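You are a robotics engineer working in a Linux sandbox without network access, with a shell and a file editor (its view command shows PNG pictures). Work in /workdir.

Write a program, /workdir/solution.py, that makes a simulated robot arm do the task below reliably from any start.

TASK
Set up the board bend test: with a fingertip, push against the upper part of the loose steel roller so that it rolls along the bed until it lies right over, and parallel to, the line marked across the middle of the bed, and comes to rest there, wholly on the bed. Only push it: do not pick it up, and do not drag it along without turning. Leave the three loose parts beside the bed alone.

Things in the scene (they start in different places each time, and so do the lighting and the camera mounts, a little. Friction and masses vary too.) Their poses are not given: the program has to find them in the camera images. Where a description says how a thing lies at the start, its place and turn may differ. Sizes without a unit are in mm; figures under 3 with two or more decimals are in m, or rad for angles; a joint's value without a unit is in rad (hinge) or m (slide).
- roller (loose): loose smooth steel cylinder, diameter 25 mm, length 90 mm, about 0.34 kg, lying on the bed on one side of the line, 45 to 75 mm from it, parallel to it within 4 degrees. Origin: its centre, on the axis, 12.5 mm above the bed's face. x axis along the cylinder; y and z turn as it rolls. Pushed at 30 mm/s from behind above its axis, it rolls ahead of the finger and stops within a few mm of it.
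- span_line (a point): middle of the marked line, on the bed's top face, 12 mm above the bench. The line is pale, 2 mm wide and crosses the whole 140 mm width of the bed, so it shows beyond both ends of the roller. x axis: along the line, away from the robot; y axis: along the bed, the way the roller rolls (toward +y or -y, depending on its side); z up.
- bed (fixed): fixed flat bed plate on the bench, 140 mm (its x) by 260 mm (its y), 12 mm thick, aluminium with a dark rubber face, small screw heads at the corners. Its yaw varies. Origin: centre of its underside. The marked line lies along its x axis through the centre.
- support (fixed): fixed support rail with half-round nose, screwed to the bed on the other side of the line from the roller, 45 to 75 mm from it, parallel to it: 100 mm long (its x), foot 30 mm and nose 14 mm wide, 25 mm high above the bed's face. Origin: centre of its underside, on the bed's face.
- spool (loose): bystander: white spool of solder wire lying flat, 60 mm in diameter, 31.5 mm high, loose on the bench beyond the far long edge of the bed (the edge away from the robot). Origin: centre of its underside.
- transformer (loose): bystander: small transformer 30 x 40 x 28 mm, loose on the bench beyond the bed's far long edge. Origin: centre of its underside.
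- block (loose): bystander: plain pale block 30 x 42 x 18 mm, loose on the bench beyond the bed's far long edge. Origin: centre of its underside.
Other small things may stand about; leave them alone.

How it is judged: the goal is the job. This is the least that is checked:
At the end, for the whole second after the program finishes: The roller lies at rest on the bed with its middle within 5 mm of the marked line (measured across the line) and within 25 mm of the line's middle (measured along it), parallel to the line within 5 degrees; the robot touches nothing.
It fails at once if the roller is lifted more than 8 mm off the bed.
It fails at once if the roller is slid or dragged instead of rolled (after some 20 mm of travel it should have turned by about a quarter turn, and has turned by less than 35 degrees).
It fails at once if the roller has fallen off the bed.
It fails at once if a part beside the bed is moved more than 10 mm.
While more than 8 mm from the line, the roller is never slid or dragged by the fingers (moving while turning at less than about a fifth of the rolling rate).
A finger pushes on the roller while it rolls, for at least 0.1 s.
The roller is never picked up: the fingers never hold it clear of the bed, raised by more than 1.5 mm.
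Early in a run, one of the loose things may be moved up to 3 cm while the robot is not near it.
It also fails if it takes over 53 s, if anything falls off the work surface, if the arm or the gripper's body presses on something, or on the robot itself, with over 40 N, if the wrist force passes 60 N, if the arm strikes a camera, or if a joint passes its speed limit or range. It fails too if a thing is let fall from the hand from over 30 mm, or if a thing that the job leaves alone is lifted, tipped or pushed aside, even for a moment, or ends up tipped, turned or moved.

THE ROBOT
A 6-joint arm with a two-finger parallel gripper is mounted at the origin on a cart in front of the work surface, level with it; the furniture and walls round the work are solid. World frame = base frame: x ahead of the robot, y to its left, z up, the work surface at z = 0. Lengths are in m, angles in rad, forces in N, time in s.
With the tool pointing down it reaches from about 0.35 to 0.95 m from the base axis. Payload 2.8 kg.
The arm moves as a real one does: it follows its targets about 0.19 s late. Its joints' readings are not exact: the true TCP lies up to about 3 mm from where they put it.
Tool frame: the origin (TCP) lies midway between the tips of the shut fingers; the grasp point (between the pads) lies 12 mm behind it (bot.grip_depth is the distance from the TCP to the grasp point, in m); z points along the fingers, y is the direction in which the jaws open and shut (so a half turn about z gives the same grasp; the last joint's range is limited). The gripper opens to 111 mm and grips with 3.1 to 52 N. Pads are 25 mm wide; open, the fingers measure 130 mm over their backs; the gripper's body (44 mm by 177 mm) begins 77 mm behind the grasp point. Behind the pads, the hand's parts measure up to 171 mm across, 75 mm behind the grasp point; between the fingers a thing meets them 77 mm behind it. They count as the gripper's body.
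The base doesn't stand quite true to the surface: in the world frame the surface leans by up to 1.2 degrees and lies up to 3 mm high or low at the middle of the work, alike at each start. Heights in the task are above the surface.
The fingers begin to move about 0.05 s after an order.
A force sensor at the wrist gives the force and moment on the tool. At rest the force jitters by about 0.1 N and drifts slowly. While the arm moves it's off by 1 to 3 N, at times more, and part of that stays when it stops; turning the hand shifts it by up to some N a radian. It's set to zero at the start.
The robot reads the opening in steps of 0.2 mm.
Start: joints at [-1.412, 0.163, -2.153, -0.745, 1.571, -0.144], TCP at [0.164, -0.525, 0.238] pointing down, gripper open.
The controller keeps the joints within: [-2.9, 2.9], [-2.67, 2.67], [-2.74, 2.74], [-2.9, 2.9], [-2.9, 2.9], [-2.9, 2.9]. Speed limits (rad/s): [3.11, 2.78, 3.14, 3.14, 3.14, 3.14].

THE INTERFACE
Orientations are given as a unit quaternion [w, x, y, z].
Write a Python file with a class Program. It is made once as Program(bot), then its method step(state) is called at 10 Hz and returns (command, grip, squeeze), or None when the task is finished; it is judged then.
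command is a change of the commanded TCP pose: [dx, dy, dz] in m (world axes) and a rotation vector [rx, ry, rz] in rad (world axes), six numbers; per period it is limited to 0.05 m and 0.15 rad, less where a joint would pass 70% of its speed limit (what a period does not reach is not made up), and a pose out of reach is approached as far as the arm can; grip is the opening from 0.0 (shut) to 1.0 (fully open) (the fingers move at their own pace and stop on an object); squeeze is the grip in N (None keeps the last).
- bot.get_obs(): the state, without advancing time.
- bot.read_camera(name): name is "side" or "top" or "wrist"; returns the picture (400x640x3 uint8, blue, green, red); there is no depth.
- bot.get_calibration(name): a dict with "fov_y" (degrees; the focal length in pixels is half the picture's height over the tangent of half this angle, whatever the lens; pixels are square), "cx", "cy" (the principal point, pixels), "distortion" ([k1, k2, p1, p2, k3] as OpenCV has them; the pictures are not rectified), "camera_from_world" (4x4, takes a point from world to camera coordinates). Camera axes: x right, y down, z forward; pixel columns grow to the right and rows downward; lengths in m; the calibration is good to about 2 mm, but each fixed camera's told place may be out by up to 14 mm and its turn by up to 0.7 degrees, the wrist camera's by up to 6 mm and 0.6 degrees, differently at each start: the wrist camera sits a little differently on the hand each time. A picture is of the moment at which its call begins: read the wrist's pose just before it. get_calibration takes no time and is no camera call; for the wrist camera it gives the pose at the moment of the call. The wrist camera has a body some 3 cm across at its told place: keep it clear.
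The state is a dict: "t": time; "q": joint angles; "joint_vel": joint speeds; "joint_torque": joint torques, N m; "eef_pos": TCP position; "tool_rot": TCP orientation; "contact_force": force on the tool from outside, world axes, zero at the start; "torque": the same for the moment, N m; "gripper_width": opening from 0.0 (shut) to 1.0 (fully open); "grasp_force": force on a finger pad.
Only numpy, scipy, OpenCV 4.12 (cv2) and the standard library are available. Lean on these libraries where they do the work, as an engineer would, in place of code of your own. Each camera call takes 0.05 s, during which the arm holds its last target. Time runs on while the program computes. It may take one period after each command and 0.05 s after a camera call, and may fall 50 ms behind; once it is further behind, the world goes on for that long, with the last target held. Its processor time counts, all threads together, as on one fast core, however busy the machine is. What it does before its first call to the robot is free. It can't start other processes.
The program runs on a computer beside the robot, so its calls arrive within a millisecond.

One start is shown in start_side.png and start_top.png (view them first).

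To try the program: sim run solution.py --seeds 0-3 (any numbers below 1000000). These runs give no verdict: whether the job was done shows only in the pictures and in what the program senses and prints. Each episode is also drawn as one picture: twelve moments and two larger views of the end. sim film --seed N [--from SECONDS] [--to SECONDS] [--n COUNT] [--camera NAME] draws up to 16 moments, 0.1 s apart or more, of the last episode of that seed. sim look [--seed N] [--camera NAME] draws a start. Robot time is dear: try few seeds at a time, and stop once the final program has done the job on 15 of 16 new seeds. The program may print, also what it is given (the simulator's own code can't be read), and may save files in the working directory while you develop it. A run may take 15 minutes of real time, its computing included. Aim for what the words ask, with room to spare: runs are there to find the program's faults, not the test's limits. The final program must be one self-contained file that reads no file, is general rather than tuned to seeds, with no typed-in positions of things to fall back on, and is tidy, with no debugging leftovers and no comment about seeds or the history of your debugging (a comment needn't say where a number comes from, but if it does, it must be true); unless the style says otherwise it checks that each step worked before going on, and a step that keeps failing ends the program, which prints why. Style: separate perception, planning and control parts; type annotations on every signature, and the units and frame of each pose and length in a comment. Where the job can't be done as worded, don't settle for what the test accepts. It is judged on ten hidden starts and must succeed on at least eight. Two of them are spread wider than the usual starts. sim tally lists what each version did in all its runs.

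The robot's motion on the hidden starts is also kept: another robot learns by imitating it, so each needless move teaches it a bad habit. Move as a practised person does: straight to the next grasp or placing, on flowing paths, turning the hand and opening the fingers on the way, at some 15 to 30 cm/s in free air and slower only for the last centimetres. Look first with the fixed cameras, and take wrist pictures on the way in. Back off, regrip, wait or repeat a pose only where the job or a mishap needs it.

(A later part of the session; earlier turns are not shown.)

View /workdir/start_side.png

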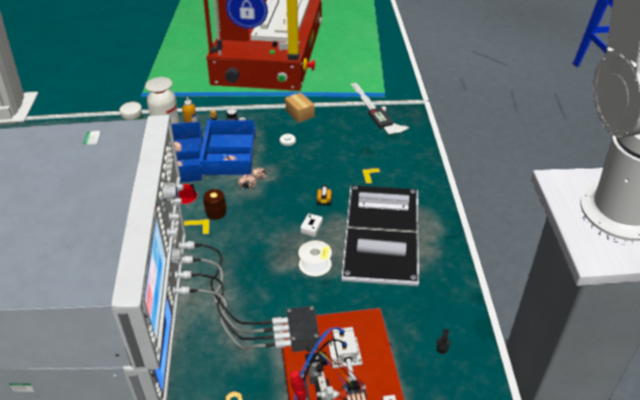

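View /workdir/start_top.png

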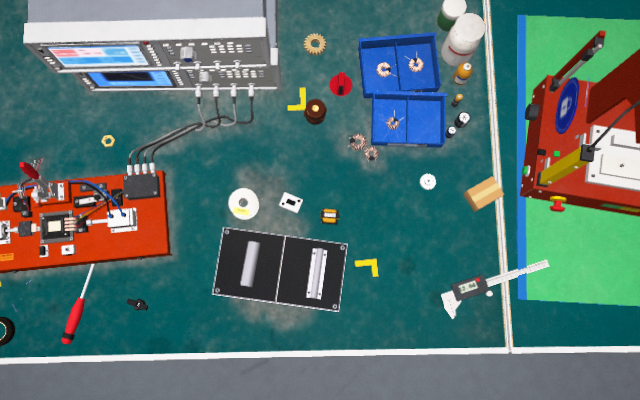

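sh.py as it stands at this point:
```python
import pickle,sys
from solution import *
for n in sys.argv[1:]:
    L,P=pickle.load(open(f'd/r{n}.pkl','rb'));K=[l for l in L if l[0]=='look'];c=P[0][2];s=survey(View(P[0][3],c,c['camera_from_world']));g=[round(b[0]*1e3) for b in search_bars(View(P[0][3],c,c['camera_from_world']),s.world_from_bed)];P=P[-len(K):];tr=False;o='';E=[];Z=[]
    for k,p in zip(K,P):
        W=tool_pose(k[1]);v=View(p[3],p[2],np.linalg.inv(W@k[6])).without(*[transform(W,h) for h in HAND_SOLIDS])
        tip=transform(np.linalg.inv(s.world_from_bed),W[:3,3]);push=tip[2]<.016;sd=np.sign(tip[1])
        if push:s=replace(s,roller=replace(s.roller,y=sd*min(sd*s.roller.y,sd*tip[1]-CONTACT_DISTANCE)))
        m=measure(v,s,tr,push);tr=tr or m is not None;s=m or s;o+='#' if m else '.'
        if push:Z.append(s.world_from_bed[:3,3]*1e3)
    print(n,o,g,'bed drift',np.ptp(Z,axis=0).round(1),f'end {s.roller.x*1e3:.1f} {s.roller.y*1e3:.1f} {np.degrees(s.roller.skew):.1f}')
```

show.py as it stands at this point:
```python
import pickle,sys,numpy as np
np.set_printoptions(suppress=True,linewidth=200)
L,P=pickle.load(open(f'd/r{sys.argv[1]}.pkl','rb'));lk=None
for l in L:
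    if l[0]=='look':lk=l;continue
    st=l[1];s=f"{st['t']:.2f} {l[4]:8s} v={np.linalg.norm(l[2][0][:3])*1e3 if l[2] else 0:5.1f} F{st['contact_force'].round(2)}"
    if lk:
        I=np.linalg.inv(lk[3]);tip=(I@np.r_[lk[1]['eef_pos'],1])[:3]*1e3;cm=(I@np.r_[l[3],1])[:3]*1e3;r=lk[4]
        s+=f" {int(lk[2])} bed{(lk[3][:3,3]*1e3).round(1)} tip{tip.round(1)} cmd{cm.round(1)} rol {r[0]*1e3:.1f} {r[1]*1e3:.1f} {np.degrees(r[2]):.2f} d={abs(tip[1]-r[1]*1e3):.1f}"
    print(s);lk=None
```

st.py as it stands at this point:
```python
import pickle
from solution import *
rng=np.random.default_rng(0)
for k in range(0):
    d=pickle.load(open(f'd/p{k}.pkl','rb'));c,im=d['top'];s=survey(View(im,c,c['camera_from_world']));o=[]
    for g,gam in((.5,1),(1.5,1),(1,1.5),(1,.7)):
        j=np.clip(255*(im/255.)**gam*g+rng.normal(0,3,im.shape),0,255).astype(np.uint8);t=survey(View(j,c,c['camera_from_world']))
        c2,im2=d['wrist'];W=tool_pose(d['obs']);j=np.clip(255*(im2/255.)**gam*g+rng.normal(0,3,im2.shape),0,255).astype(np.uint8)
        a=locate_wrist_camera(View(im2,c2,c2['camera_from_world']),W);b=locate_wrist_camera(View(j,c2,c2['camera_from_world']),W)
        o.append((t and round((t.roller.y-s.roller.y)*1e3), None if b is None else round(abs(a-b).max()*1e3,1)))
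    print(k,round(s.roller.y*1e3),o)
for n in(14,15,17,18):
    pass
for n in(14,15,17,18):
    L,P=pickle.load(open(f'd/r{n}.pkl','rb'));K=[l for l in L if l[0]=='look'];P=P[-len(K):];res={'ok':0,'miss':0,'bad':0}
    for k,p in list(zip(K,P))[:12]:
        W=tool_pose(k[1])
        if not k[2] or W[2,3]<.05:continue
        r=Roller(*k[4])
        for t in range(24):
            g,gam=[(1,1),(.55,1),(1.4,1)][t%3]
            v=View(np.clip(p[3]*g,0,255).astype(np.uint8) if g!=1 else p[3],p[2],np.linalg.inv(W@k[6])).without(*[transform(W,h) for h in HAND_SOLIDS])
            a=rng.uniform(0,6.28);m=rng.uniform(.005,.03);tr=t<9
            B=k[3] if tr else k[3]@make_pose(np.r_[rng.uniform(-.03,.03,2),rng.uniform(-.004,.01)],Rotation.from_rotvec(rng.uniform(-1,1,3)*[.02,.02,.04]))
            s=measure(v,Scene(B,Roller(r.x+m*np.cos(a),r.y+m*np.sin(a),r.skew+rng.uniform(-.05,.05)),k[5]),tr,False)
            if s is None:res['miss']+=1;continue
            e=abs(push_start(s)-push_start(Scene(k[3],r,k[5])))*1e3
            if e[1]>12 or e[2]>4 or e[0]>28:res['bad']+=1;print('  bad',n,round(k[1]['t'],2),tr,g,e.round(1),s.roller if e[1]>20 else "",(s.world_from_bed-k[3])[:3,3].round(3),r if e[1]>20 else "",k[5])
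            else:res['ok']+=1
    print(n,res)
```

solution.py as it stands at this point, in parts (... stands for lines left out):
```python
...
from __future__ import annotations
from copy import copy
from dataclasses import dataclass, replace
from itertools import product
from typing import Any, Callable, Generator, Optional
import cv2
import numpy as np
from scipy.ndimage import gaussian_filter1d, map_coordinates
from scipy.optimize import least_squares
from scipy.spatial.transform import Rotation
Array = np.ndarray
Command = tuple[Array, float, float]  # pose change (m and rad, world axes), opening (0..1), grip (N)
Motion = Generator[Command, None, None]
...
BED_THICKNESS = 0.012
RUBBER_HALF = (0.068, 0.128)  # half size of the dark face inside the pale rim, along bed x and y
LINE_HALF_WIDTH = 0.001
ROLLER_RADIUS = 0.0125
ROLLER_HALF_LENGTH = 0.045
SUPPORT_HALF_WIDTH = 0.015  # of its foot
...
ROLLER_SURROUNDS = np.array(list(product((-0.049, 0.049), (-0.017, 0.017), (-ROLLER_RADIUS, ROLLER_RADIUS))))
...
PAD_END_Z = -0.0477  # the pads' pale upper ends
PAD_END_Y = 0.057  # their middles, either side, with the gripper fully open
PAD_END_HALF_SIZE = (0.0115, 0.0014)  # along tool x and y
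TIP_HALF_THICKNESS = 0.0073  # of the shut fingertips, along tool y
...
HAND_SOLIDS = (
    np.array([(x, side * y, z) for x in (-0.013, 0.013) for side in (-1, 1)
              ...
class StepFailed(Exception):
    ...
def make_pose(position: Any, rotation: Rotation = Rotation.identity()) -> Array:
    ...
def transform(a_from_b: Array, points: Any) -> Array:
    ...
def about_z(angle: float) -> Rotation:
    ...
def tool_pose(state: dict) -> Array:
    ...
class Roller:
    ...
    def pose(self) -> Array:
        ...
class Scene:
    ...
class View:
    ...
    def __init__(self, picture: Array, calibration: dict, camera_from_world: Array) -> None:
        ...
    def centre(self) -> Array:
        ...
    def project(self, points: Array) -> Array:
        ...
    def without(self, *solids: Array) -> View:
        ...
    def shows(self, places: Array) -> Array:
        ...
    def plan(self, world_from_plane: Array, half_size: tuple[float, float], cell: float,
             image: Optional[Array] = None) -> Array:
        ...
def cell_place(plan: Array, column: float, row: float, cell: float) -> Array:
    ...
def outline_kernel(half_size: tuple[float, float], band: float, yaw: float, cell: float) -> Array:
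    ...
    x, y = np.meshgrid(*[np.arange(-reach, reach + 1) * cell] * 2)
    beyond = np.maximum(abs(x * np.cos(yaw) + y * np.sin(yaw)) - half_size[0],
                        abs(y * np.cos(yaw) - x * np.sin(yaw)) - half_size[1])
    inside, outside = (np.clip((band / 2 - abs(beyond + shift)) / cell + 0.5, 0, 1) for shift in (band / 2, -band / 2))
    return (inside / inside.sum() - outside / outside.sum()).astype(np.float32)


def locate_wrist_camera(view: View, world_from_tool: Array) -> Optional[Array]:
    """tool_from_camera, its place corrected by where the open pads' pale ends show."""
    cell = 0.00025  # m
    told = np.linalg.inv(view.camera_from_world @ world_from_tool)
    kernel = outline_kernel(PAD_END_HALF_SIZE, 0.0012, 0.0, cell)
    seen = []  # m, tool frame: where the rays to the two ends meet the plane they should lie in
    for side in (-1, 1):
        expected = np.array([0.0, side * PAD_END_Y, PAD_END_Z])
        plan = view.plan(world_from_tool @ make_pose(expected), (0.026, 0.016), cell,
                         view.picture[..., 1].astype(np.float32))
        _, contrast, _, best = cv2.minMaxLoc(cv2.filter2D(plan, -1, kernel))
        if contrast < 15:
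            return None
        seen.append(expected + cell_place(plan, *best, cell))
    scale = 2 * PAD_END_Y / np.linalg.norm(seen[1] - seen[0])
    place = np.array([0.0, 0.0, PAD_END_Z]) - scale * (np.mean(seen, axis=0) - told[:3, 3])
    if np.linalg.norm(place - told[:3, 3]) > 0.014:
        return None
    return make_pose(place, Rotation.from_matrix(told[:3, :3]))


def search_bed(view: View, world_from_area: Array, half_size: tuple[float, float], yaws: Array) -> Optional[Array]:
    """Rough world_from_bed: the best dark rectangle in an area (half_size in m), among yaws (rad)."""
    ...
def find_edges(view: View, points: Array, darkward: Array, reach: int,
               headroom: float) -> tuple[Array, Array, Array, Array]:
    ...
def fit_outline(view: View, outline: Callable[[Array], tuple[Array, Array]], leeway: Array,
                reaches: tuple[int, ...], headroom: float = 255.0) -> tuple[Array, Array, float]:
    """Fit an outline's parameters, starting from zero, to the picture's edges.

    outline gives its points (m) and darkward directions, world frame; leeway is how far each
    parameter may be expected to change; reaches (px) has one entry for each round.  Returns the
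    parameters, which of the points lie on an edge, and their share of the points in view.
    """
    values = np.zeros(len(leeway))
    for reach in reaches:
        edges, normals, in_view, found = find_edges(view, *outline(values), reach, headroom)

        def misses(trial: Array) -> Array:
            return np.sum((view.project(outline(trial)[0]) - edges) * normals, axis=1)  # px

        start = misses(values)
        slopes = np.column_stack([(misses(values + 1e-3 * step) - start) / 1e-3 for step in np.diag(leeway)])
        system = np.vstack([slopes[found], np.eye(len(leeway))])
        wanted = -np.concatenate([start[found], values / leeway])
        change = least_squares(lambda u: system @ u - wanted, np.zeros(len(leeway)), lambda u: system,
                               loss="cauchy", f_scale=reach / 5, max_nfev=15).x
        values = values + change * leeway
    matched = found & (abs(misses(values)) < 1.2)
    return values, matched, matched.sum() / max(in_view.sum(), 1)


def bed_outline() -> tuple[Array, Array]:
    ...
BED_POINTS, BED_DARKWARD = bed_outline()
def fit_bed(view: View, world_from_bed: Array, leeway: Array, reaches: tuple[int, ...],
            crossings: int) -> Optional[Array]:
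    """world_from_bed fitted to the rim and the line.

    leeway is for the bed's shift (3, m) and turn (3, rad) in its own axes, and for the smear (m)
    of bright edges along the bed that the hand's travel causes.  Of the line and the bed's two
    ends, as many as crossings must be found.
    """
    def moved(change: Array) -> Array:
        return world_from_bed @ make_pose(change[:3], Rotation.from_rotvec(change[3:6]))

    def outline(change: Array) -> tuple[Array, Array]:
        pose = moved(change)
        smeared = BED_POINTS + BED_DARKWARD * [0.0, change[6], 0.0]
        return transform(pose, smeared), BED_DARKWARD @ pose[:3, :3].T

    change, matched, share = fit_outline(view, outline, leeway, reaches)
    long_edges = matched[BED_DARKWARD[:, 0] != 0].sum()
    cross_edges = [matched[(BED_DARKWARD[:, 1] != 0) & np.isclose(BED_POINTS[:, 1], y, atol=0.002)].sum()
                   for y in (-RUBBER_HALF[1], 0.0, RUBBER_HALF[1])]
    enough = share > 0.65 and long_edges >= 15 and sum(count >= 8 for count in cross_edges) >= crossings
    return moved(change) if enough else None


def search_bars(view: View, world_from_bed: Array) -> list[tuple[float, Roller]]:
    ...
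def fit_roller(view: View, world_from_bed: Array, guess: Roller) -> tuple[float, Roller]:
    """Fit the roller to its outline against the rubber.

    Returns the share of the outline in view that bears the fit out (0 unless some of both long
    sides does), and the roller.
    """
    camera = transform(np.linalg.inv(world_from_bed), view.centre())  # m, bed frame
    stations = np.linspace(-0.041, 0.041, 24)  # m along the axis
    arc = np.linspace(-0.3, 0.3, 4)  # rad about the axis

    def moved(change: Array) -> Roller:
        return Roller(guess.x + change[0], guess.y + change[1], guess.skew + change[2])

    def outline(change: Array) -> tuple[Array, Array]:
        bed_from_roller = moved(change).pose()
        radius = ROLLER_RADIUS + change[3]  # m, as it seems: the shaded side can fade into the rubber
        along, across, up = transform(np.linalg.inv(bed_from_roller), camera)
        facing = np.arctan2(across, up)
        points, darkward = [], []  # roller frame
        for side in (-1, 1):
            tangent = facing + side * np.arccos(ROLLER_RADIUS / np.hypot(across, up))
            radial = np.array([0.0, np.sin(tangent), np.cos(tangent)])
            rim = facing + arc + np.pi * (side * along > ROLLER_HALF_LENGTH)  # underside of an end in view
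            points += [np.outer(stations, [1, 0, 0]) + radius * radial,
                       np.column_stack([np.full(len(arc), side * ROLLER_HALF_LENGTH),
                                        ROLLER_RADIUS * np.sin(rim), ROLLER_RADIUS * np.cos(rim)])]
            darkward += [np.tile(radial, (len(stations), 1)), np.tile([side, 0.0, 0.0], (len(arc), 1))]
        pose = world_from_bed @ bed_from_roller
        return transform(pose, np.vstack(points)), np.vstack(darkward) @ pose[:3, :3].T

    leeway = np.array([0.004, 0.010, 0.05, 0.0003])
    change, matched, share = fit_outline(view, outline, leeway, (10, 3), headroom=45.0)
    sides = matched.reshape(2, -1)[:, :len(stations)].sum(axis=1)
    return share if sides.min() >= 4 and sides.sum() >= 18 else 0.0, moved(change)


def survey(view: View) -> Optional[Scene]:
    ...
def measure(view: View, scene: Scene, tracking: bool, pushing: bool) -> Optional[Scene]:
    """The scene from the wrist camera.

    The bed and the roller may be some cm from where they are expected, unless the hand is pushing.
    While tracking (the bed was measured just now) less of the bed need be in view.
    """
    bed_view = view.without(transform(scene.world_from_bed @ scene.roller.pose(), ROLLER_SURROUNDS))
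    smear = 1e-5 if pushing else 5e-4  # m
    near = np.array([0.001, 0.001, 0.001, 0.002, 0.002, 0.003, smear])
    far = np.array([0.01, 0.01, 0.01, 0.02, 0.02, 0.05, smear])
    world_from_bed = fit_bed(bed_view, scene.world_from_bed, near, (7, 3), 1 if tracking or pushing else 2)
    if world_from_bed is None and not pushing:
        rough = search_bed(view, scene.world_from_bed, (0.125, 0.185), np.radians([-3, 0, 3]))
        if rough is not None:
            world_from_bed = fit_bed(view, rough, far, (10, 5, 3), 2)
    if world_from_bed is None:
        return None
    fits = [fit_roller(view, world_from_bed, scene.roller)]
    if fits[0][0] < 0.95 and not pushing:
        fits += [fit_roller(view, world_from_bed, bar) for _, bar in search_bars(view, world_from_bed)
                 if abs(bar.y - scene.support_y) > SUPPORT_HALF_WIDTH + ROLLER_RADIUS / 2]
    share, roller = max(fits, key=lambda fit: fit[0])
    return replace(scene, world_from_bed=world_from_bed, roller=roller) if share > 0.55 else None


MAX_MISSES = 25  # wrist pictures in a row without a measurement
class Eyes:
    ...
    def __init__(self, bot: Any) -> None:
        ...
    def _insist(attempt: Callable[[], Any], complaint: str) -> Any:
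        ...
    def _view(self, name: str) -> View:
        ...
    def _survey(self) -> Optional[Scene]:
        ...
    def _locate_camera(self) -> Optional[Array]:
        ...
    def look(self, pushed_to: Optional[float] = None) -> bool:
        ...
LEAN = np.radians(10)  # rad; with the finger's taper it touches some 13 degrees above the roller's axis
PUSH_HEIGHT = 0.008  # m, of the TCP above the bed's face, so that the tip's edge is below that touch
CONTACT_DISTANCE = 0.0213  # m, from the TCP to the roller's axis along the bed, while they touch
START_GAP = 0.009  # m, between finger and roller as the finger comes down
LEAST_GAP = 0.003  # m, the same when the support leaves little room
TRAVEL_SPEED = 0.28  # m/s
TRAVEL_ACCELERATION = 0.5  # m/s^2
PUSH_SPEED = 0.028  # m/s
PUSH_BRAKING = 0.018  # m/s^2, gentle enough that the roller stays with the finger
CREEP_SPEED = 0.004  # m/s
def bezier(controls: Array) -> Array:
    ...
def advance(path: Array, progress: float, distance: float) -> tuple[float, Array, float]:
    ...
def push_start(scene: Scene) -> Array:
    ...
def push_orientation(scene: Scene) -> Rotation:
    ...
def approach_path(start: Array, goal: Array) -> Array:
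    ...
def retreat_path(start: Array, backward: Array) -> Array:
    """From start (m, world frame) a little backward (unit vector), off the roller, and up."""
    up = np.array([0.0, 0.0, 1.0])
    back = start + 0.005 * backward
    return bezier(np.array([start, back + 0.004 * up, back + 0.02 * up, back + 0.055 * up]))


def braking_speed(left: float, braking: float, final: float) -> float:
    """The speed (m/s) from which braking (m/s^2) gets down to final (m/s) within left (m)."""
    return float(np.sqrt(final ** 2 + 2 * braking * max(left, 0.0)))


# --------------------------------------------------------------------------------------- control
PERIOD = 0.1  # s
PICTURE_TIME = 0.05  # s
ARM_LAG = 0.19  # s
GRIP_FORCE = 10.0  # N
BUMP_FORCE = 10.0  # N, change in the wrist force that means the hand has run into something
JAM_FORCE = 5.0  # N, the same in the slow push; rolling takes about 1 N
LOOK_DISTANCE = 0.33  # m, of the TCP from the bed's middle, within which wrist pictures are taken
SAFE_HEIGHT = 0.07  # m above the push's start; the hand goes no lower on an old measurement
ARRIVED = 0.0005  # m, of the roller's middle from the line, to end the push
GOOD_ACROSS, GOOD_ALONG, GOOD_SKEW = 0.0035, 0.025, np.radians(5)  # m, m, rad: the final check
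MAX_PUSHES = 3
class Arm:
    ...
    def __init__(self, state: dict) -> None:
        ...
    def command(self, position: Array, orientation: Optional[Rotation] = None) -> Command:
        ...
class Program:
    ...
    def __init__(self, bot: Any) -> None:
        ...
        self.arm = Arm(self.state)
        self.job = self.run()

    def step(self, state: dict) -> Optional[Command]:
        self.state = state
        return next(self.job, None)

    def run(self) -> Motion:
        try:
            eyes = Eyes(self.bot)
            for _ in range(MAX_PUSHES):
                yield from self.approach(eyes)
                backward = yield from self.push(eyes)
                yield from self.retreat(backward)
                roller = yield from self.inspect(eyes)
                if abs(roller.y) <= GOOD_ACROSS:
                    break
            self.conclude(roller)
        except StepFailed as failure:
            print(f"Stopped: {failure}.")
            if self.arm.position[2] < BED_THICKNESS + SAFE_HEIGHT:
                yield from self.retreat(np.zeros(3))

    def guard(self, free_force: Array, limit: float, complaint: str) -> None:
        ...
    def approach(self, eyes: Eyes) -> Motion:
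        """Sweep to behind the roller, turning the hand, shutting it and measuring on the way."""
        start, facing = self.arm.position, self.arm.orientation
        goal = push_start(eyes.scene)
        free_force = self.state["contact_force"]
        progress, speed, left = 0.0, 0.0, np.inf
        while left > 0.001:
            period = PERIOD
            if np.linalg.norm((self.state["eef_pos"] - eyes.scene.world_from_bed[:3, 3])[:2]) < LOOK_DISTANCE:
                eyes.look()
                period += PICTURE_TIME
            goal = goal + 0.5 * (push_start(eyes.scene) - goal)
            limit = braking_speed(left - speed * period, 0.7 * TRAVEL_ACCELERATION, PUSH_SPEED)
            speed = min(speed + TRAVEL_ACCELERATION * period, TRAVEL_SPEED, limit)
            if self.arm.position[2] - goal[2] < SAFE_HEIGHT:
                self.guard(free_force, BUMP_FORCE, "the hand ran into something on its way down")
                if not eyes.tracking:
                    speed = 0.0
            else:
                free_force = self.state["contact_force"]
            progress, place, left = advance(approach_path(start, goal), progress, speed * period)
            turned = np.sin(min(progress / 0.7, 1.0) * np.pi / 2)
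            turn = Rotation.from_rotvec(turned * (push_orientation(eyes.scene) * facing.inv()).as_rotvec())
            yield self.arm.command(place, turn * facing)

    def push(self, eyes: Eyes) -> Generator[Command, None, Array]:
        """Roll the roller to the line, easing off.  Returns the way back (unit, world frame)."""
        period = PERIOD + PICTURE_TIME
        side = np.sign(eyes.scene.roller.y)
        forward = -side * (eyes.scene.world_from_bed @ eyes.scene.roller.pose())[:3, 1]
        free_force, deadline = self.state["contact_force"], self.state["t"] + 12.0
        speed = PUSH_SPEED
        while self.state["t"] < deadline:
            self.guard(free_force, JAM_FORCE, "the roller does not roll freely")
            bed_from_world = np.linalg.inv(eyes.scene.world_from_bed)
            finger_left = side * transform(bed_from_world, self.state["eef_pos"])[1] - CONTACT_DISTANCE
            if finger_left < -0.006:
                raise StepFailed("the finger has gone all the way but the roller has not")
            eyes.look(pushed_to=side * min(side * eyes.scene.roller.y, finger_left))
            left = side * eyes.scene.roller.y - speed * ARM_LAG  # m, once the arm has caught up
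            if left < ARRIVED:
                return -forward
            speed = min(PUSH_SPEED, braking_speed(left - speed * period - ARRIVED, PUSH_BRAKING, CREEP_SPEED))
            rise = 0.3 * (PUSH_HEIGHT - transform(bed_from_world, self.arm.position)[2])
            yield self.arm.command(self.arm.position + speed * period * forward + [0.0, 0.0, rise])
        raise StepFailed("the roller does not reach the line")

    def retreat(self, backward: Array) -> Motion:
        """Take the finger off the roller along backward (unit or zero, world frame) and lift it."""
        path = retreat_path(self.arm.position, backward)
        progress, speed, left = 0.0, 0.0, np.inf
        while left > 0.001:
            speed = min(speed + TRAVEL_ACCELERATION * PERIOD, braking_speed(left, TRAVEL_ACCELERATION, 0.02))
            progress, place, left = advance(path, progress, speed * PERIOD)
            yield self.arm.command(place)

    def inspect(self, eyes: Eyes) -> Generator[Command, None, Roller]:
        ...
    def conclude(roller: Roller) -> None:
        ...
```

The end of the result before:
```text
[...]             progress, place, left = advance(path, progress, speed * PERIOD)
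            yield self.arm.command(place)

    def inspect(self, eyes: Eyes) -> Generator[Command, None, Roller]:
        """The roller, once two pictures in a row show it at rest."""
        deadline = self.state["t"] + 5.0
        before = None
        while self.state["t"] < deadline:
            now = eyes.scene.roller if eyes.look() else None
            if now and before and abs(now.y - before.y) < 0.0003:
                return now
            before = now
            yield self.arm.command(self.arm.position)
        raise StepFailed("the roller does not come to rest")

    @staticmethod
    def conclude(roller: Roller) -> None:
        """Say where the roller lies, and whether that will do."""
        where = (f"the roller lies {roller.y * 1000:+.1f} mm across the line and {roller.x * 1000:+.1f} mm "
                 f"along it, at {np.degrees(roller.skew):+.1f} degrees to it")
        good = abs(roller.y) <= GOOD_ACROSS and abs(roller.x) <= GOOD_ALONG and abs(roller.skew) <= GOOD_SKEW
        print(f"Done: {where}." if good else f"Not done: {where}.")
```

```bash
cd /workdir; python3 - <<'E'
s=open('solution.py').read()
def rep(a,b):
    global s
    assert s.count(a)==1,a
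    s=s.replace(a,b)
def span(a,b,new):
    global s
    i=s.index(a);j=s.index(b,i);s=s[:i]+new+s[j:]
rep('''crossings: int) -> Optional[Array]:
    """world_from_bed fitted to the rim and the line.
''','''crossings: int) -> tuple[float, Array]:
    """Fit the bed to its rim and line: the share of them that bears the fit out, and world_from_bed.
''')
rep("as many as crossings must be found.","as many as crossings must be found, or the share is 0.")
rep("enough = share > 0.65 and long_edges","enough = long_edges")
rep("    return moved(change) if enough else None","    return share if enough else 0.0, moved(change)")
span("    world_from_bed = fit_bed(bed_view","    share, roller = max(",'''    beds = [fit_bed(bed_view, scene.world_from_bed, near, (7, 3), 1 if tracking or pushing else 2)]
    if beds[0][0] < 0.95 and not pushing:
        rough = search_bed(view, scene.world_from_bed, (0.125, 0.185), np.radians([-3, 0, 3]))
        if rough is not None:
            beds.append(fit_bed(view, rough, far, (10, 5, 3), 2))
    share, world_from_bed = max(beds, key=lambda fit: fit[0])
    if share < 0.7:
        return None
    rollers = [fit_roller(view, world_from_bed, scene.roller)]
    if rollers[0][0] < 0.95 and not pushing:
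        rollers += [fit_roller(view, world_from_bed, bar) for _, bar in search_bars(view, world_from_bed)
                    if abs(bar.y - scene.roller.y) < min(0.045, abs(bar.y - scene.support_y))]
''')
rep("max(fits, key","max(rollers, key")
rep("    return share if sides.min() >= 4 and sides.sum() >= 18 else 0.0, moved(change)","    plausible = sides.min() >= 4 and sides.sum() >= 18 and abs(change[3]) < 0.003\n    return share if plausible else 0.0, moved(change)")
rep("smear = 1e-5 if pushing else 5e-4  # m","smear = 1e-5 if pushing else 5e-4  # m: the push is too slow to smear the picture")
rep("def misses(trial","def offsets(trial");s=s.replace("misses(values","offsets(values")
rep('''        def offsets(trial: Array) -> Array:
''','''        def offsets(trial: Array) -> Array:
''')
rep("def run(self) -> Motion:\n",'def run(self) -> Motion:\n        """The whole job, one command at a time."""\n')
open('solution.py','w').write(s)
E
python3 sh.py 7 9 11 13 14 15 16 17 18; sed -i 's/for n in(14,15,17,18)/for n in(9,12,14,15,17,18)/' st.py; OMP_NUM_THREADS=1 python3 st.py | cut -c1-90 | tail -30
```

```text
7 ################################# [261, 225] bed drift [0.1 0.2 0.5] end -0.9 0.3 -3.5
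9 ##################################### [258, 224] bed drift [0.3 0.4 0.4] end -0.4 -0.3 -0.3
11 ########################################### [223, 256] bed drift [0.5 0.4 0.5] end -12.5 0.0 -1.9
13 ..############################### [260, 226] bed drift [0.4 0.3 0.6] end 1.1 -0.2 -1.7
14 #################################### [223, 258] bed drift [0.1 0.3 0.4] end 1.1 0.5 2.3
15 ###################################### [226, 258] bed drift [0.1 0.5 0.6] end -14.4 0.7 -3.2
16 ###########################.########## [226, 260] bed drift [0.4 0.5 0.6] end -8.6 -0.1 -1.8
17 ###########################.######### [258, 224] bed drift [0.3 0.4 0.2] end 1.5 -0.7 -1.2
18 ######################################## [225, 258] bed drift [0.4 0.6 0.9] end 3.4 0.1 -0.1
9 {'ok': 192, 'miss': 0, 'bad': 0}
12 {'ok': 192, 'miss': 0, 'bad': 0}
14 {'ok': 288, 'miss': 0, 'bad': 0}
  bad 15 1.95 False 1.4 [ 4.6 11.9 12.6]  [-0.001 -0.01   0.017]  -0.04527986923969209
  bad 15 1.95 False 1.4 [ 4.7 11.8 12.5]  [-0.001 -0.01   0.017]  -0.04527986923969209
  bad 15 1.95 False 1 [ 4.5 10.6 11.5]  [-0.001 -0.009  0.016]  -0.04527986923969209
  bad 15 2.25 False 1 [0.2 3.8 5.7]  [ 0.001 -0.003  0.009]  -0.04527986923969209
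  bad 15 2.25 False 1 [0.2 3.9 5.8]  [ 0.001 -0.003  0.009]  -0.04527986923969209
15 {'ok': 259, 'miss': 0, 'bad': 5}
17 {'ok': 190, 'miss': 2, 'bad': 0}
18 {'ok': 288, 'miss': 0, 'bad': 0}
```

```bash
cd /workdir; cat > f_tail.py <<'E'
_sv=survey
def survey(v):
    s=_sv(v);return replace(s,roller=replace(s.roller,x=s.roller.x+.015,y=s.roller.y-np.sign(s.roller.y)*.026))
_op=Program.push;_n=[0]
def _push(self,eyes):
    global ARRIVED
    ARRIVED=FIRST if _n[0]==0 else .0005;_n[0]+=1
    return (yield from _op(self,eyes))
Program.push=_push
E
(cat solution.py dbg_tail.py f_tail.py; echo FIRST=0.009) > dev.py; sim run dev.py --seeds 20-20
(cat solution.py dbg_tail.py f_tail.py; echo FIRST=-0.0042) > dev.py; sim run dev.py --seeds 0-0; python3 show.py 19 | sed 's/bed\[[^]]*\]//' | tail -32;python3 show.py 20 | sed 's/bed\[[^]]*\]//' | tail -32
```

```text
seed 20: ran (1.61 s, 0.06 s of it while the program computed)
  peaks (forces smoothed over 0.04 s; joint_speed as a share of its limit): {'wrist_N': 0.01, 'joint_speed': 0.0}
  printed:
    Stopped: the wrist camera does not show the open pads.
    log 19
1 run
seed 0: ran (11.87 s, 0.07 s of it while the program computed)
  peaks (forces smoothed over 0.04 s; joint_speed as a share of its limit): {'wrist_N': 1.17, 'joint_speed': 0.28}
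  printed:
    Not done: the roller lies +4.6 mm across the line and +2.6 mm along it, at -3.5 degrees to it.
    log 20
seed 0 drawn, picture: /workdir/pics/film_35_0.png
1 run
0.00          v=  0.0 F[0. 0. 0.]
6.37 _push    v=  0.6 F[-0.92 -0.87  0.38] 1  tip[  1.3 -19.    8.7] cmd[  1.2 -17.1   8.1] rol -1.4 3.0 -3.45 d=22.0
6.52 retreat  v=  4.9 F[-1.   -0.79  0.2 ] 1  tip[  1.3 -18.2   8.7] cmd[  1.1 -19.7  12.4] rol -1.3 3.9 -3.43 d=22.2
6.67 retreat  v= 10.0 F[-0.29 -0.57  0.23]
6.77 retreat  v= 15.0 F[-0.73 -0.3  -1.06]
6.87 retreat  v= 16.2 F[-0.42  0.12  0.42]
6.97 retreat  v=  9.7 F[-0.66 -0.23 -0.32]
7.07 inspect  v=  0.0 F[-1.13 -0.26  0.63] 1  tip[  3.8 -17.2  42.9] cmd[  1.8 -21.9  62.8] rol 3.2 4.6 -3.53 d=21.8
7.22 approach v= 11.2 F[-0.73  0.92  0.38] 1  tip[  5.3 -18.2  65. ] cmd[  2.6 -11.1  60.6] rol 3.1 4.5 -3.52 d=22.7
7.42 approach v= 22.5 F[-1.09  0.01  0.41] 1  tip[  2.8 -20.1  64. ] cmd[ 4.  10.3 54. ] rol 3.0 4.5 -3.53 d=24.6
7.57 approach v= 22.9 F[-0.38  0.06 -0.93] 1  tip[  1.6 -12.9  62.5] cmd[ 4.9 27.6 39.2] rol 3.0 4.5 -3.51 d=17.5
7.72 approach v= 12.7 F[-1.01  0.39 -0.31] 1  tip[ 4.   3.6 59.1] cmd[ 4.7 32.6 27.5] rol 2.3 4.6 -3.46 d=0.9
7.87 approach v= 11.3 F[ 0.01 -0.08  1.  ] 1  tip[ 5.1 20.  47. ] cmd[ 4.5 34.5 16.5] rol 2.5 4.6 -3.52 d=15.4
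8.02 approach v=  4.2 F[-0.95 -0.7  -0.38] 1  tip[ 2.6 27.5 32. ] cmd[ 4.4 34.9 12.3] rol 2.4 4.7 -3.52 d=22.8
8.17 approach v=  4.4 F[-1.56 -0.07  0.04] 1  tip[ 2.4 29.4 20.3] cmd[ 4.2 34.9  8.2] rol 2.3 4.6 -3.53 d=24.8
8.32 retreat  v=  4.9 F[-0.8  -0.27  0.2 ] 1  tip[ 3.8 31.3 14. ] cmd[ 4.5 37.5 12.4] rol 2.3 4.6 -3.50 d=26.7
8.47 retreat  v= 10.0 F[-1.06 -0.33  0.  ]
8.57 retreat  v= 15.0 F[-0.13 -0.14 -0.71]
8.67 retreat  v= 16.2 F[-0.66 -0.88 -1.68]
8.77 retreat  v=  9.7 F[ 1.4   0.05 -1.16]
8.87 inspect  v=  0.0 F[-1.48  0.01 -1.48] 1  tip[ 8.2 40.  41.7] cmd[ 5.4 40.2 63. ] rol 2.9 4.6 -3.43 d=35.4
9.02 approach v= 10.9 F[-0.75 -0.26  1.25] 1  tip[11.2 40.8 65.3] cmd[ 5.4 36.7 52.6] rol 3.1 4.6 -3.43 d=36.2
9.22 approach v= 22.5 F[-0.71 -0.7  -0.23] 1  tip[ 7.5 40.2 64.2] cmd[ 5.2 35.2 30.3] rol 3.0 4.6 -3.43 d=35.6
9.37 approach v=  4.2 F[-0.4   0.1   0.54] 1  tip[ 5.9 40.  58.9] cmd[ 5.1 35.1 26. ] rol 3.0 4.6 -3.47 d=35.4
9.52 approach v= 15.3 F[-1.43  0.75 -1.  ] 1  tip[ 3.6 39.6 39.4] cmd[ 4.8 34.9 10.6] rol 3.0 4.6 -3.40 d=35.0
9.67 approach v=  2.7 F[-0.54 -0.79  0.52] 1  tip[ 1.5 37.1 25.5] cmd[ 4.5 34.9  8. ] rol 2.4 4.6 -3.49 d=32.5
9.82 retreat  v=  4.9 F[-0.15  0.01 -0.71] 1  tip[ 2.  35.3 16.1] cmd[ 4.8 37.5 12.3] rol 2.4 4.6 -3.49 d=30.7
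9.97 retreat  v= 10.0 F[-1.49 -0.11 -0.88]
10.07 retreat  v= 15.0 F[-0.58  0.24 -0.67]
10.17 retreat  v= 16.2 F[-1.13  1.16 -1.09]
10.27 retreat  v=  9.7 F[-2.06 -0.34 -1.46]
10.37 inspect  v=  0.0 F[-0.17 -1.46 -1.18] 1  tip[ 9.9 35.8 42.2] cmd[ 5.6 40.2 62.9] rol 2.4 4.7 -3.45 d=31.1
10.52          v=  0.0 F[-0.35 -0.67  0.85] 1  tip[13.  36.8 62.9] cmd[ 5.6 40.1 62.9] rol 2.6 4.6 -3.46 d=32.2
```

```bash
cd /workdir; cat > pad.py <<'E'
import pickle,glob
from solution import *
def go(c,im,o,show=False):
    v=View(im,c,c['camera_from_world']);W=tool_pose(o);out=[];pl=[]
    for side in(-1,1):
        plan=v.plan(W@make_pose([0,side*PAD_END_Y,PAD_END_Z]),(.026,.016),.00025,im[...,1].astype(np.float32));f=cv2.filter2D(plan,-1,outline_kernel(PAD_END_HALF_SIZE,.0012,0,.00025))
        _,m,_,b=cv2.minMaxLoc(f);cv2.rectangle(f,(b[0]-60,b[1]-10),(b[0]+60,b[1]+10),0,-1);out+=[round(m),round(float(f.max())),(cell_place(plan,*b,.00025)[:2]*1e3).tolist()]
    return out
for n in range(21):
    L,P=pickle.load(open(f'd/r{n}.pkl','rb'));p=P[1];print(n,go(p[2],p[3],p[1]))
    if n==19:cv2.imwrite('pics/a.png',cv2.resize(p[3],None,fx=2.5,fy=2.5,interpolation=cv2.INTER_CUBIC))
E
python3 pad.py
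```

View /workdir/pics/a.png

```text
0 [71, 45, [-5.75, 0.75], 47, 16, [-4.75, 3.0]]
1 [114, 46, [5.5, 2.2500000000000004], 91, 31, [5.0, 0.0]]
2 [96, 51, [-4.0, 2.0], 35, 9, [-4.25, 1.0]]
3 [88, 48, [-4.0, -5.0], 49, 18, [-3.5, -3.5]]
4 [71, 45, [-5.75, 0.75], 47, 16, [-4.500000000000001, 3.0]]
5 [71, 45, [-5.75, 0.75], 47, 16, [-4.500000000000001, 3.0]]
6 [71, 45, [-5.75, 0.75], 47, 16, [-4.500000000000001, 3.0]]
7 [71, 45, [-5.75, 0.75], 47, 16, [-4.75, 3.0]]
8 [71, 45, [-5.75, 0.75], 47, 16, [-4.75, 3.0]]
9 [110, 44, [3.0, 1.5], 73, 25, [4.0, -2.5]]
10 [82, 41, [-2.2500000000000004, -1.5], 63, 23, [-1.75, 1.75]]
11 [114, 46, [5.5, 2.2500000000000004], 91, 31, [5.0, 0.0]]
12 [119, 51, [-4.500000000000001, 0.75], 59, 20, [-5.0, 0.5]]
13 [117, 49, [-2.0, -2.75], 85, 29, [-1.5, -0.75]]
14 [100, 46, [-4.0, -0.5], 70, 25, [-3.5, 4.500000000000001]]
15 [105, 45, [-1.75, 1.25], 68, 23, [-1.75, 3.5]]
16 [102, 46, [-2.5, -3.0], 77, 28, [-3.5, -1.25]]
17 [63, 43, [-2.5, -3.0], 43, 16, [-1.75, -5.25]]
18 [96, 50, [-4.0, 2.0], 35, 9, [-4.25, 1.0]]
19 [36, 22, [25.750000000000004, -12.0], 39, 16, [-1.75, 1.75]]
20 [71, 45, [-5.75, 0.75], 47, 16, [-4.75, 3.0]]
```

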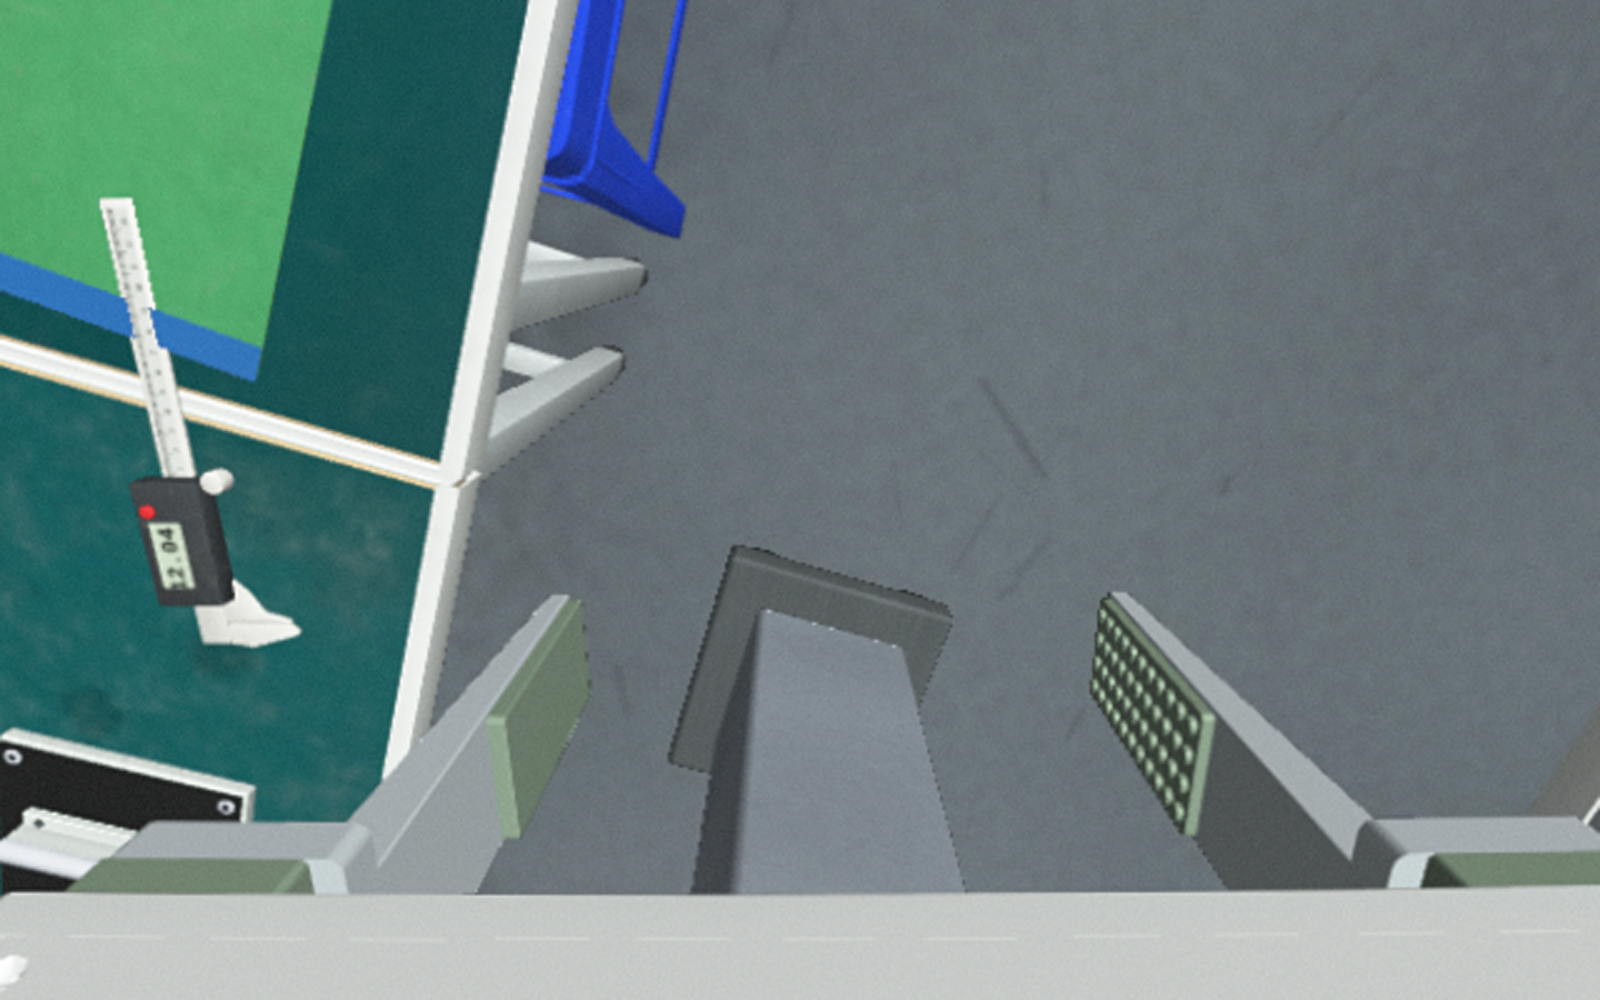

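```bash
cd /workdir; python3 - <<'E'
s=open('solution.py').read()
def rep(a,b):
    global s
    assert s.count(a)==1,a
    s=s.replace(a,b)
def span(a,b,new):
    global s
    i=s.index(a);j=s.index(b,i);s=s[:i]+new+s[j:]
span("def locate_wrist_camera","    scale = 2 * PAD",'''def locate_wrist_camera(view: View, world_from_tool: Array) -> Optional[Array]:
    """tool_from_camera, its place corrected by where the open pads' pale green ends show."""
    cell = 0.00025  # m
    told = np.linalg.inv(view.camera_from_world @ world_from_tool)
    kernel = outline_kernel(PAD_END_HALF_SIZE, 0.0012, 0.0, cell)
    blue, green, red = cv2.split(view.picture.astype(np.float32))
    pale_green = green + 3 * (green - (blue + red) / 2)
    margin = kernel.shape[0] // 2  # cells
    seen = []  # m, tool frame: where the rays to the two ends meet the plane they should lie in
    for side in (-1, 1):
        expected = np.array([0.0, side * PAD_END_Y, PAD_END_Z])
        plan = view.plan(world_from_tool @ make_pose(expected), (0.025, 0.023), cell, pale_green)
        scores = cv2.filter2D(plan, -1, kernel)[margin:-margin, margin:-margin]
        _, contrast, _, best = cv2.minMaxLoc(scores)
        if contrast < 15:
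            return None
        seen.append(expected + cell_place(scores, *best, cell))
''')
rep("    if np.linalg.norm(place - told[:3, 3]) > 0.014:","    if np.linalg.norm(place - told[:3, 3]) > 0.012 or abs(seen[1][0] - seen[0][0]) > 0.004:")
span("def braking_speed","# ------",'''def braking_speed(left: float, braking: float, final: float, delay: float) -> float:
    """The speed (m/s) that, kept for delay (s), still lets braking (m/s^2) get down to final (m/s)
    within left (m)."""
    lost = braking * delay
    return max(float(np.sqrt(lost ** 2 + final ** 2 + 2 * braking * max(left, 0.0))) - lost, final)


''')
rep("braking_speed(left - speed * period, 0.7 * TRAVEL_ACCELERATION, PUSH_SPEED)","braking_speed(left, 0.7 * TRAVEL_ACCELERATION, PUSH_SPEED, period)")
rep("braking_speed(left, TRAVEL_ACCELERATION, 0.02))","braking_speed(left, TRAVEL_ACCELERATION, 0.03, PERIOD / 2))")
span("            left = side * eyes.scene.roller.y - speed","            rise =",'''            left = side * eyes.scene.roller.y  # m
            gap = max(finger_left - left - 0.0015, 0.0)  # m, that the finger surely has yet to close
            if left + min(gap - speed * ARM_LAG, 0.0) < ARRIVED:
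                return -forward
            speed = min(PUSH_SPEED, braking_speed(left + gap - ARRIVED, PUSH_BRAKING, CREEP_SPEED, period + ARM_LAG))
''')
rep("        speed = PUSH_SPEED\n","        speed = 0.0\n")
open('solution.py','w').write(s)
E
mkdir -p L; time (for s in $(seq 100 159); do for c in wrist top; do f=$(sim look --seed $s --camera $c | awk '{print $2}'); mv $f L/${c}_$s.png; done; done)
cat > pad2.py <<'E'
import pickle,glob
from solution import *
d=pickle.load(open('d/p0.pkl','rb'));c=d['wrist'][0];W=tool_pose(d['obs']);told=np.linalg.inv(c['camera_from_world']@W)
I=[(f'r{n}',pickle.load(open(f'd/r{n}.pkl','rb'))[1][1][3]) for n in(0,1,2,3,19)]+[(s,cv2.imread(f'L/wrist_{s}.png')) for s in range(100,160)]
T=[];A=[]
for n,im in I:
    v=View(im,c,c['camera_from_world']);C=locate_wrist_camera(v,W)
    if C is None:print(n,'NONE');C=told
    else:A.append((C-told)[:3,3]*1e3)
    if isinstance(n,str):print(n,A[-1].round(1))
    v.camera_from_world=np.linalg.inv(W@C)
    t=np.vstack([v.plan(W@make_pose([0,sd*PAD_END_Y,PAD_END_Z]),(.018,.005),.0002,im) for sd in(-1,1)])
    for y in(25,76):
        for x in(32,148):cv2.line(t,(x,y-5),(x,y+5),(0,0,255))
        cv2.line(t,(85,y),(95,y),(0,0,255))
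    T.append(cv2.copyMakeBorder(t,2,2,2,2,0))
A=np.array(A);print(A.mean(0),A.std(0),A.min(0),A.max(0),np.linalg.norm(A,axis=1).max())
T+=[T[0]*0]*(-len(T)%9);cv2.imwrite('pics/a.png',np.vstack([np.hstack(T[i:i+9]) for i in range(0,len(T),9)]))
c=d['top'][0];o=[]
for s in range(100,160):
    v=View(cv2.imread(f'L/top_{s}.png'),c,c['camera_from_world']);r=survey(v)
    if r is None:print(s,'survey NONE');continue
    B=r.world_from_bed;o.append([*B[:2,3]*1e3,np.degrees(np.arctan2(B[1,0],B[0,0])),r.roller.x*1e3,abs(r.roller.y)*1e3,abs(r.support_y)*1e3,*sorted(b[0]*1e3 for b in search_bars(v,B))])
np.set_printoptions(suppress=True);print(np.min(o,0).round(),np.max(o,0).round())
E
python3 pad2.py
```

View /workdir/pics/a.png

```text
r0 [ 3.7 -1.5  2.2]
r1 [-3.9 -1.1 -2. ]
r2 [ 5.1 -1.5 -1.3]
r3 [2.6 4.3 1.5]
r19 [ 0.3 -0.1  2.5]
[ 0.63604251  0.28998752 -0.17775302] [2.65061727 2.55899314 2.78828045] [-4.9920989  -5.14429592 -6.37339552] [6.0344691  7.49717205 5.05183648] 7.802586320500822
121 survey NONE
135 survey NONE
[ 445. -125.  -18.   -8.   43.   41.  218.  250.] [676. 140.  19.   6.  77.  79. 228. 264.]

real	5m39.346s
user	0m6.088s
sys	0m2.117s
```

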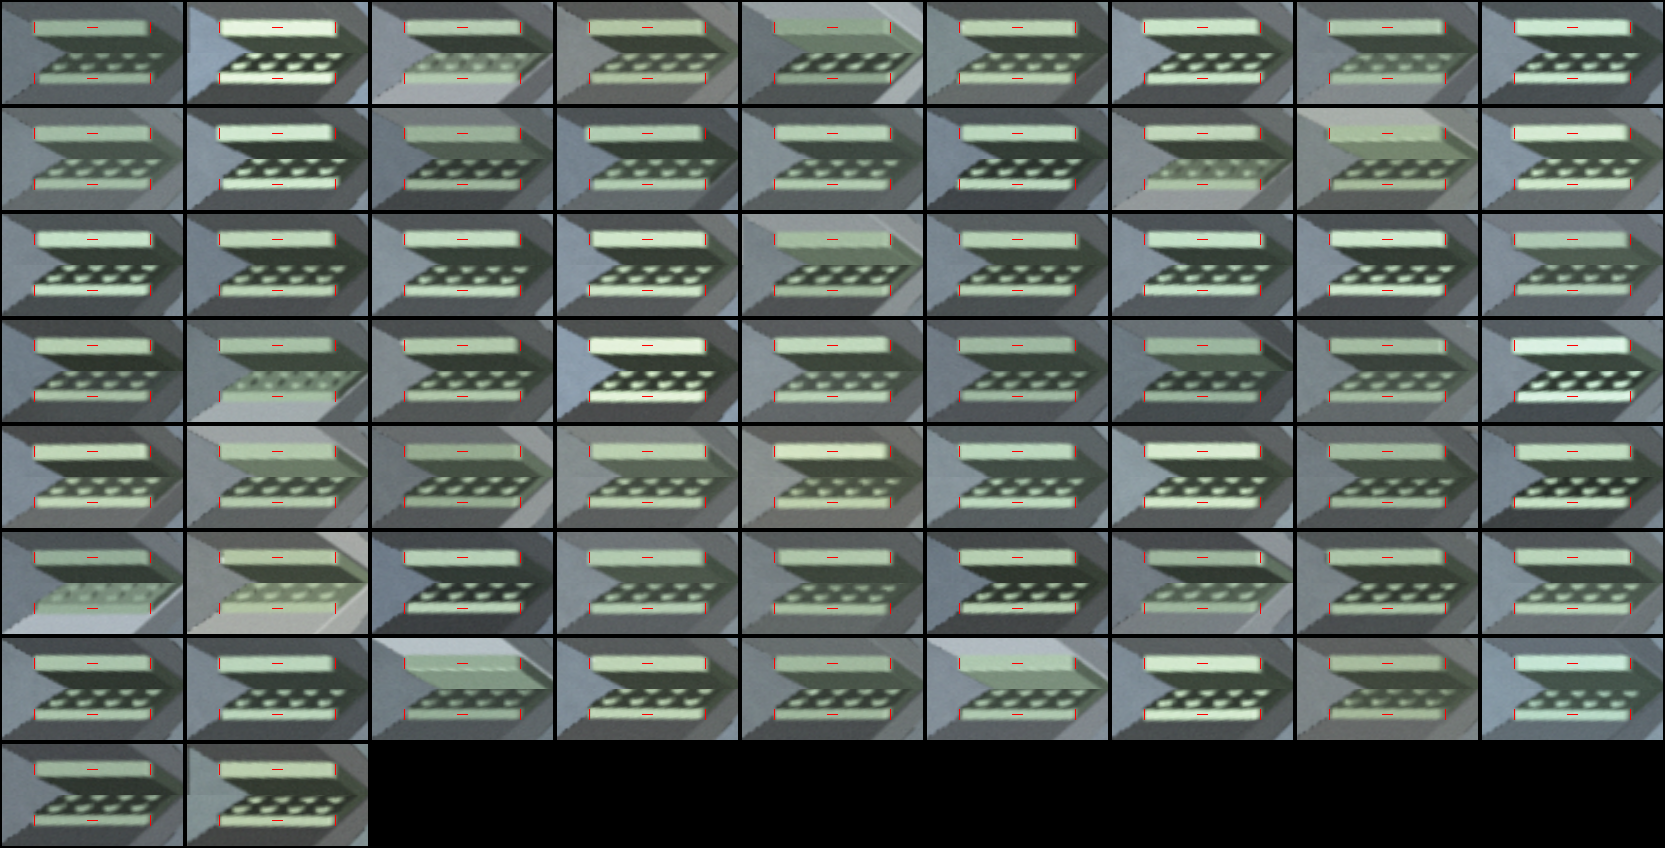

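```bash
cd /workdir; cat > s2.py <<'E'
import pickle
from solution import *
d=pickle.load(open('d/p0.pkl','rb'));c=d['top'][0];ims=[]
for s in(121,135):
    im=cv2.imread(f'L/top_{s}.png');v=View(im,c,c['camera_from_world'])
    B=search_bed(v,make_pose([.6,0,.012]),(.34,.48),np.radians(np.arange(-60,61,6)));print(B)
    if B is not None:
        B=search_bed(v,B,(.1,.16),np.radians(np.arange(-4,5)))
    if B is not None:
        print(search_bars(v,B))
        for q in v.project(transform(B,BED_POINTS[::3])):cv2.circle(im,tuple(q.round().astype(int)),0,(0,0,255),-1)
    ims.append(cv2.resize(im,None,fx=1.5,fy=1.5))
cv2.imwrite('pics/a.png',np.hstack(ims))
E
python3 s2.py
```

View /workdir/pics/a.png

```text
[[ 0.9945219  -0.10452846  0.          0.45      ]
 [ 0.10452846  0.9945219   0.         -0.075     ]
 [ 0.          0.          1.          0.012     ]
 [ 0.          0.          0.          1.        ]]
[(0.2526125031709671, Roller(x=np.float64(-0.0013043214973850895), y=np.float64(0.04887200660611066), skew=np.float64(-0.03887234432966451))), (0.21796229565143585, Roller(x=np.float64(-0.0015725885826771702), y=np.float64(-0.0459764599737533), skew=np.float64(-0.025178050360164867))), (0.26573245239257814, Roller(x=np.float64(-0.01777296142731499), y=np.float64(-0.11784797085060937), skew=np.float64(-0.056423328408291715)))]
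[[ 0.95105652 -0.30901699  0.          0.52      ]
 [ 0.30901699  0.95105652  0.         -0.055     ]
 [ 0.          0.          1.          0.012     ]
 [ 0.          0.          0.          1.        ]]
[(0.27550311279296874, Roller(x=np.float64(-0.01380466472303207), y=np.float64(0.11808454810495628), skew=np.float64(0.04573358935532186))), (0.21810772371292114, Roller(x=np.float64(0.0030015568666011063), y=np.float64(0.05744632907243525), skew=np.float64(-0.039779283285800146))), (0.2549617348909378, Roller(x=np.float64(-0.0021573996304384336), y=np.float64(-0.071984097653844), skew=np.float64(-0.0017064521885147284)))]
```

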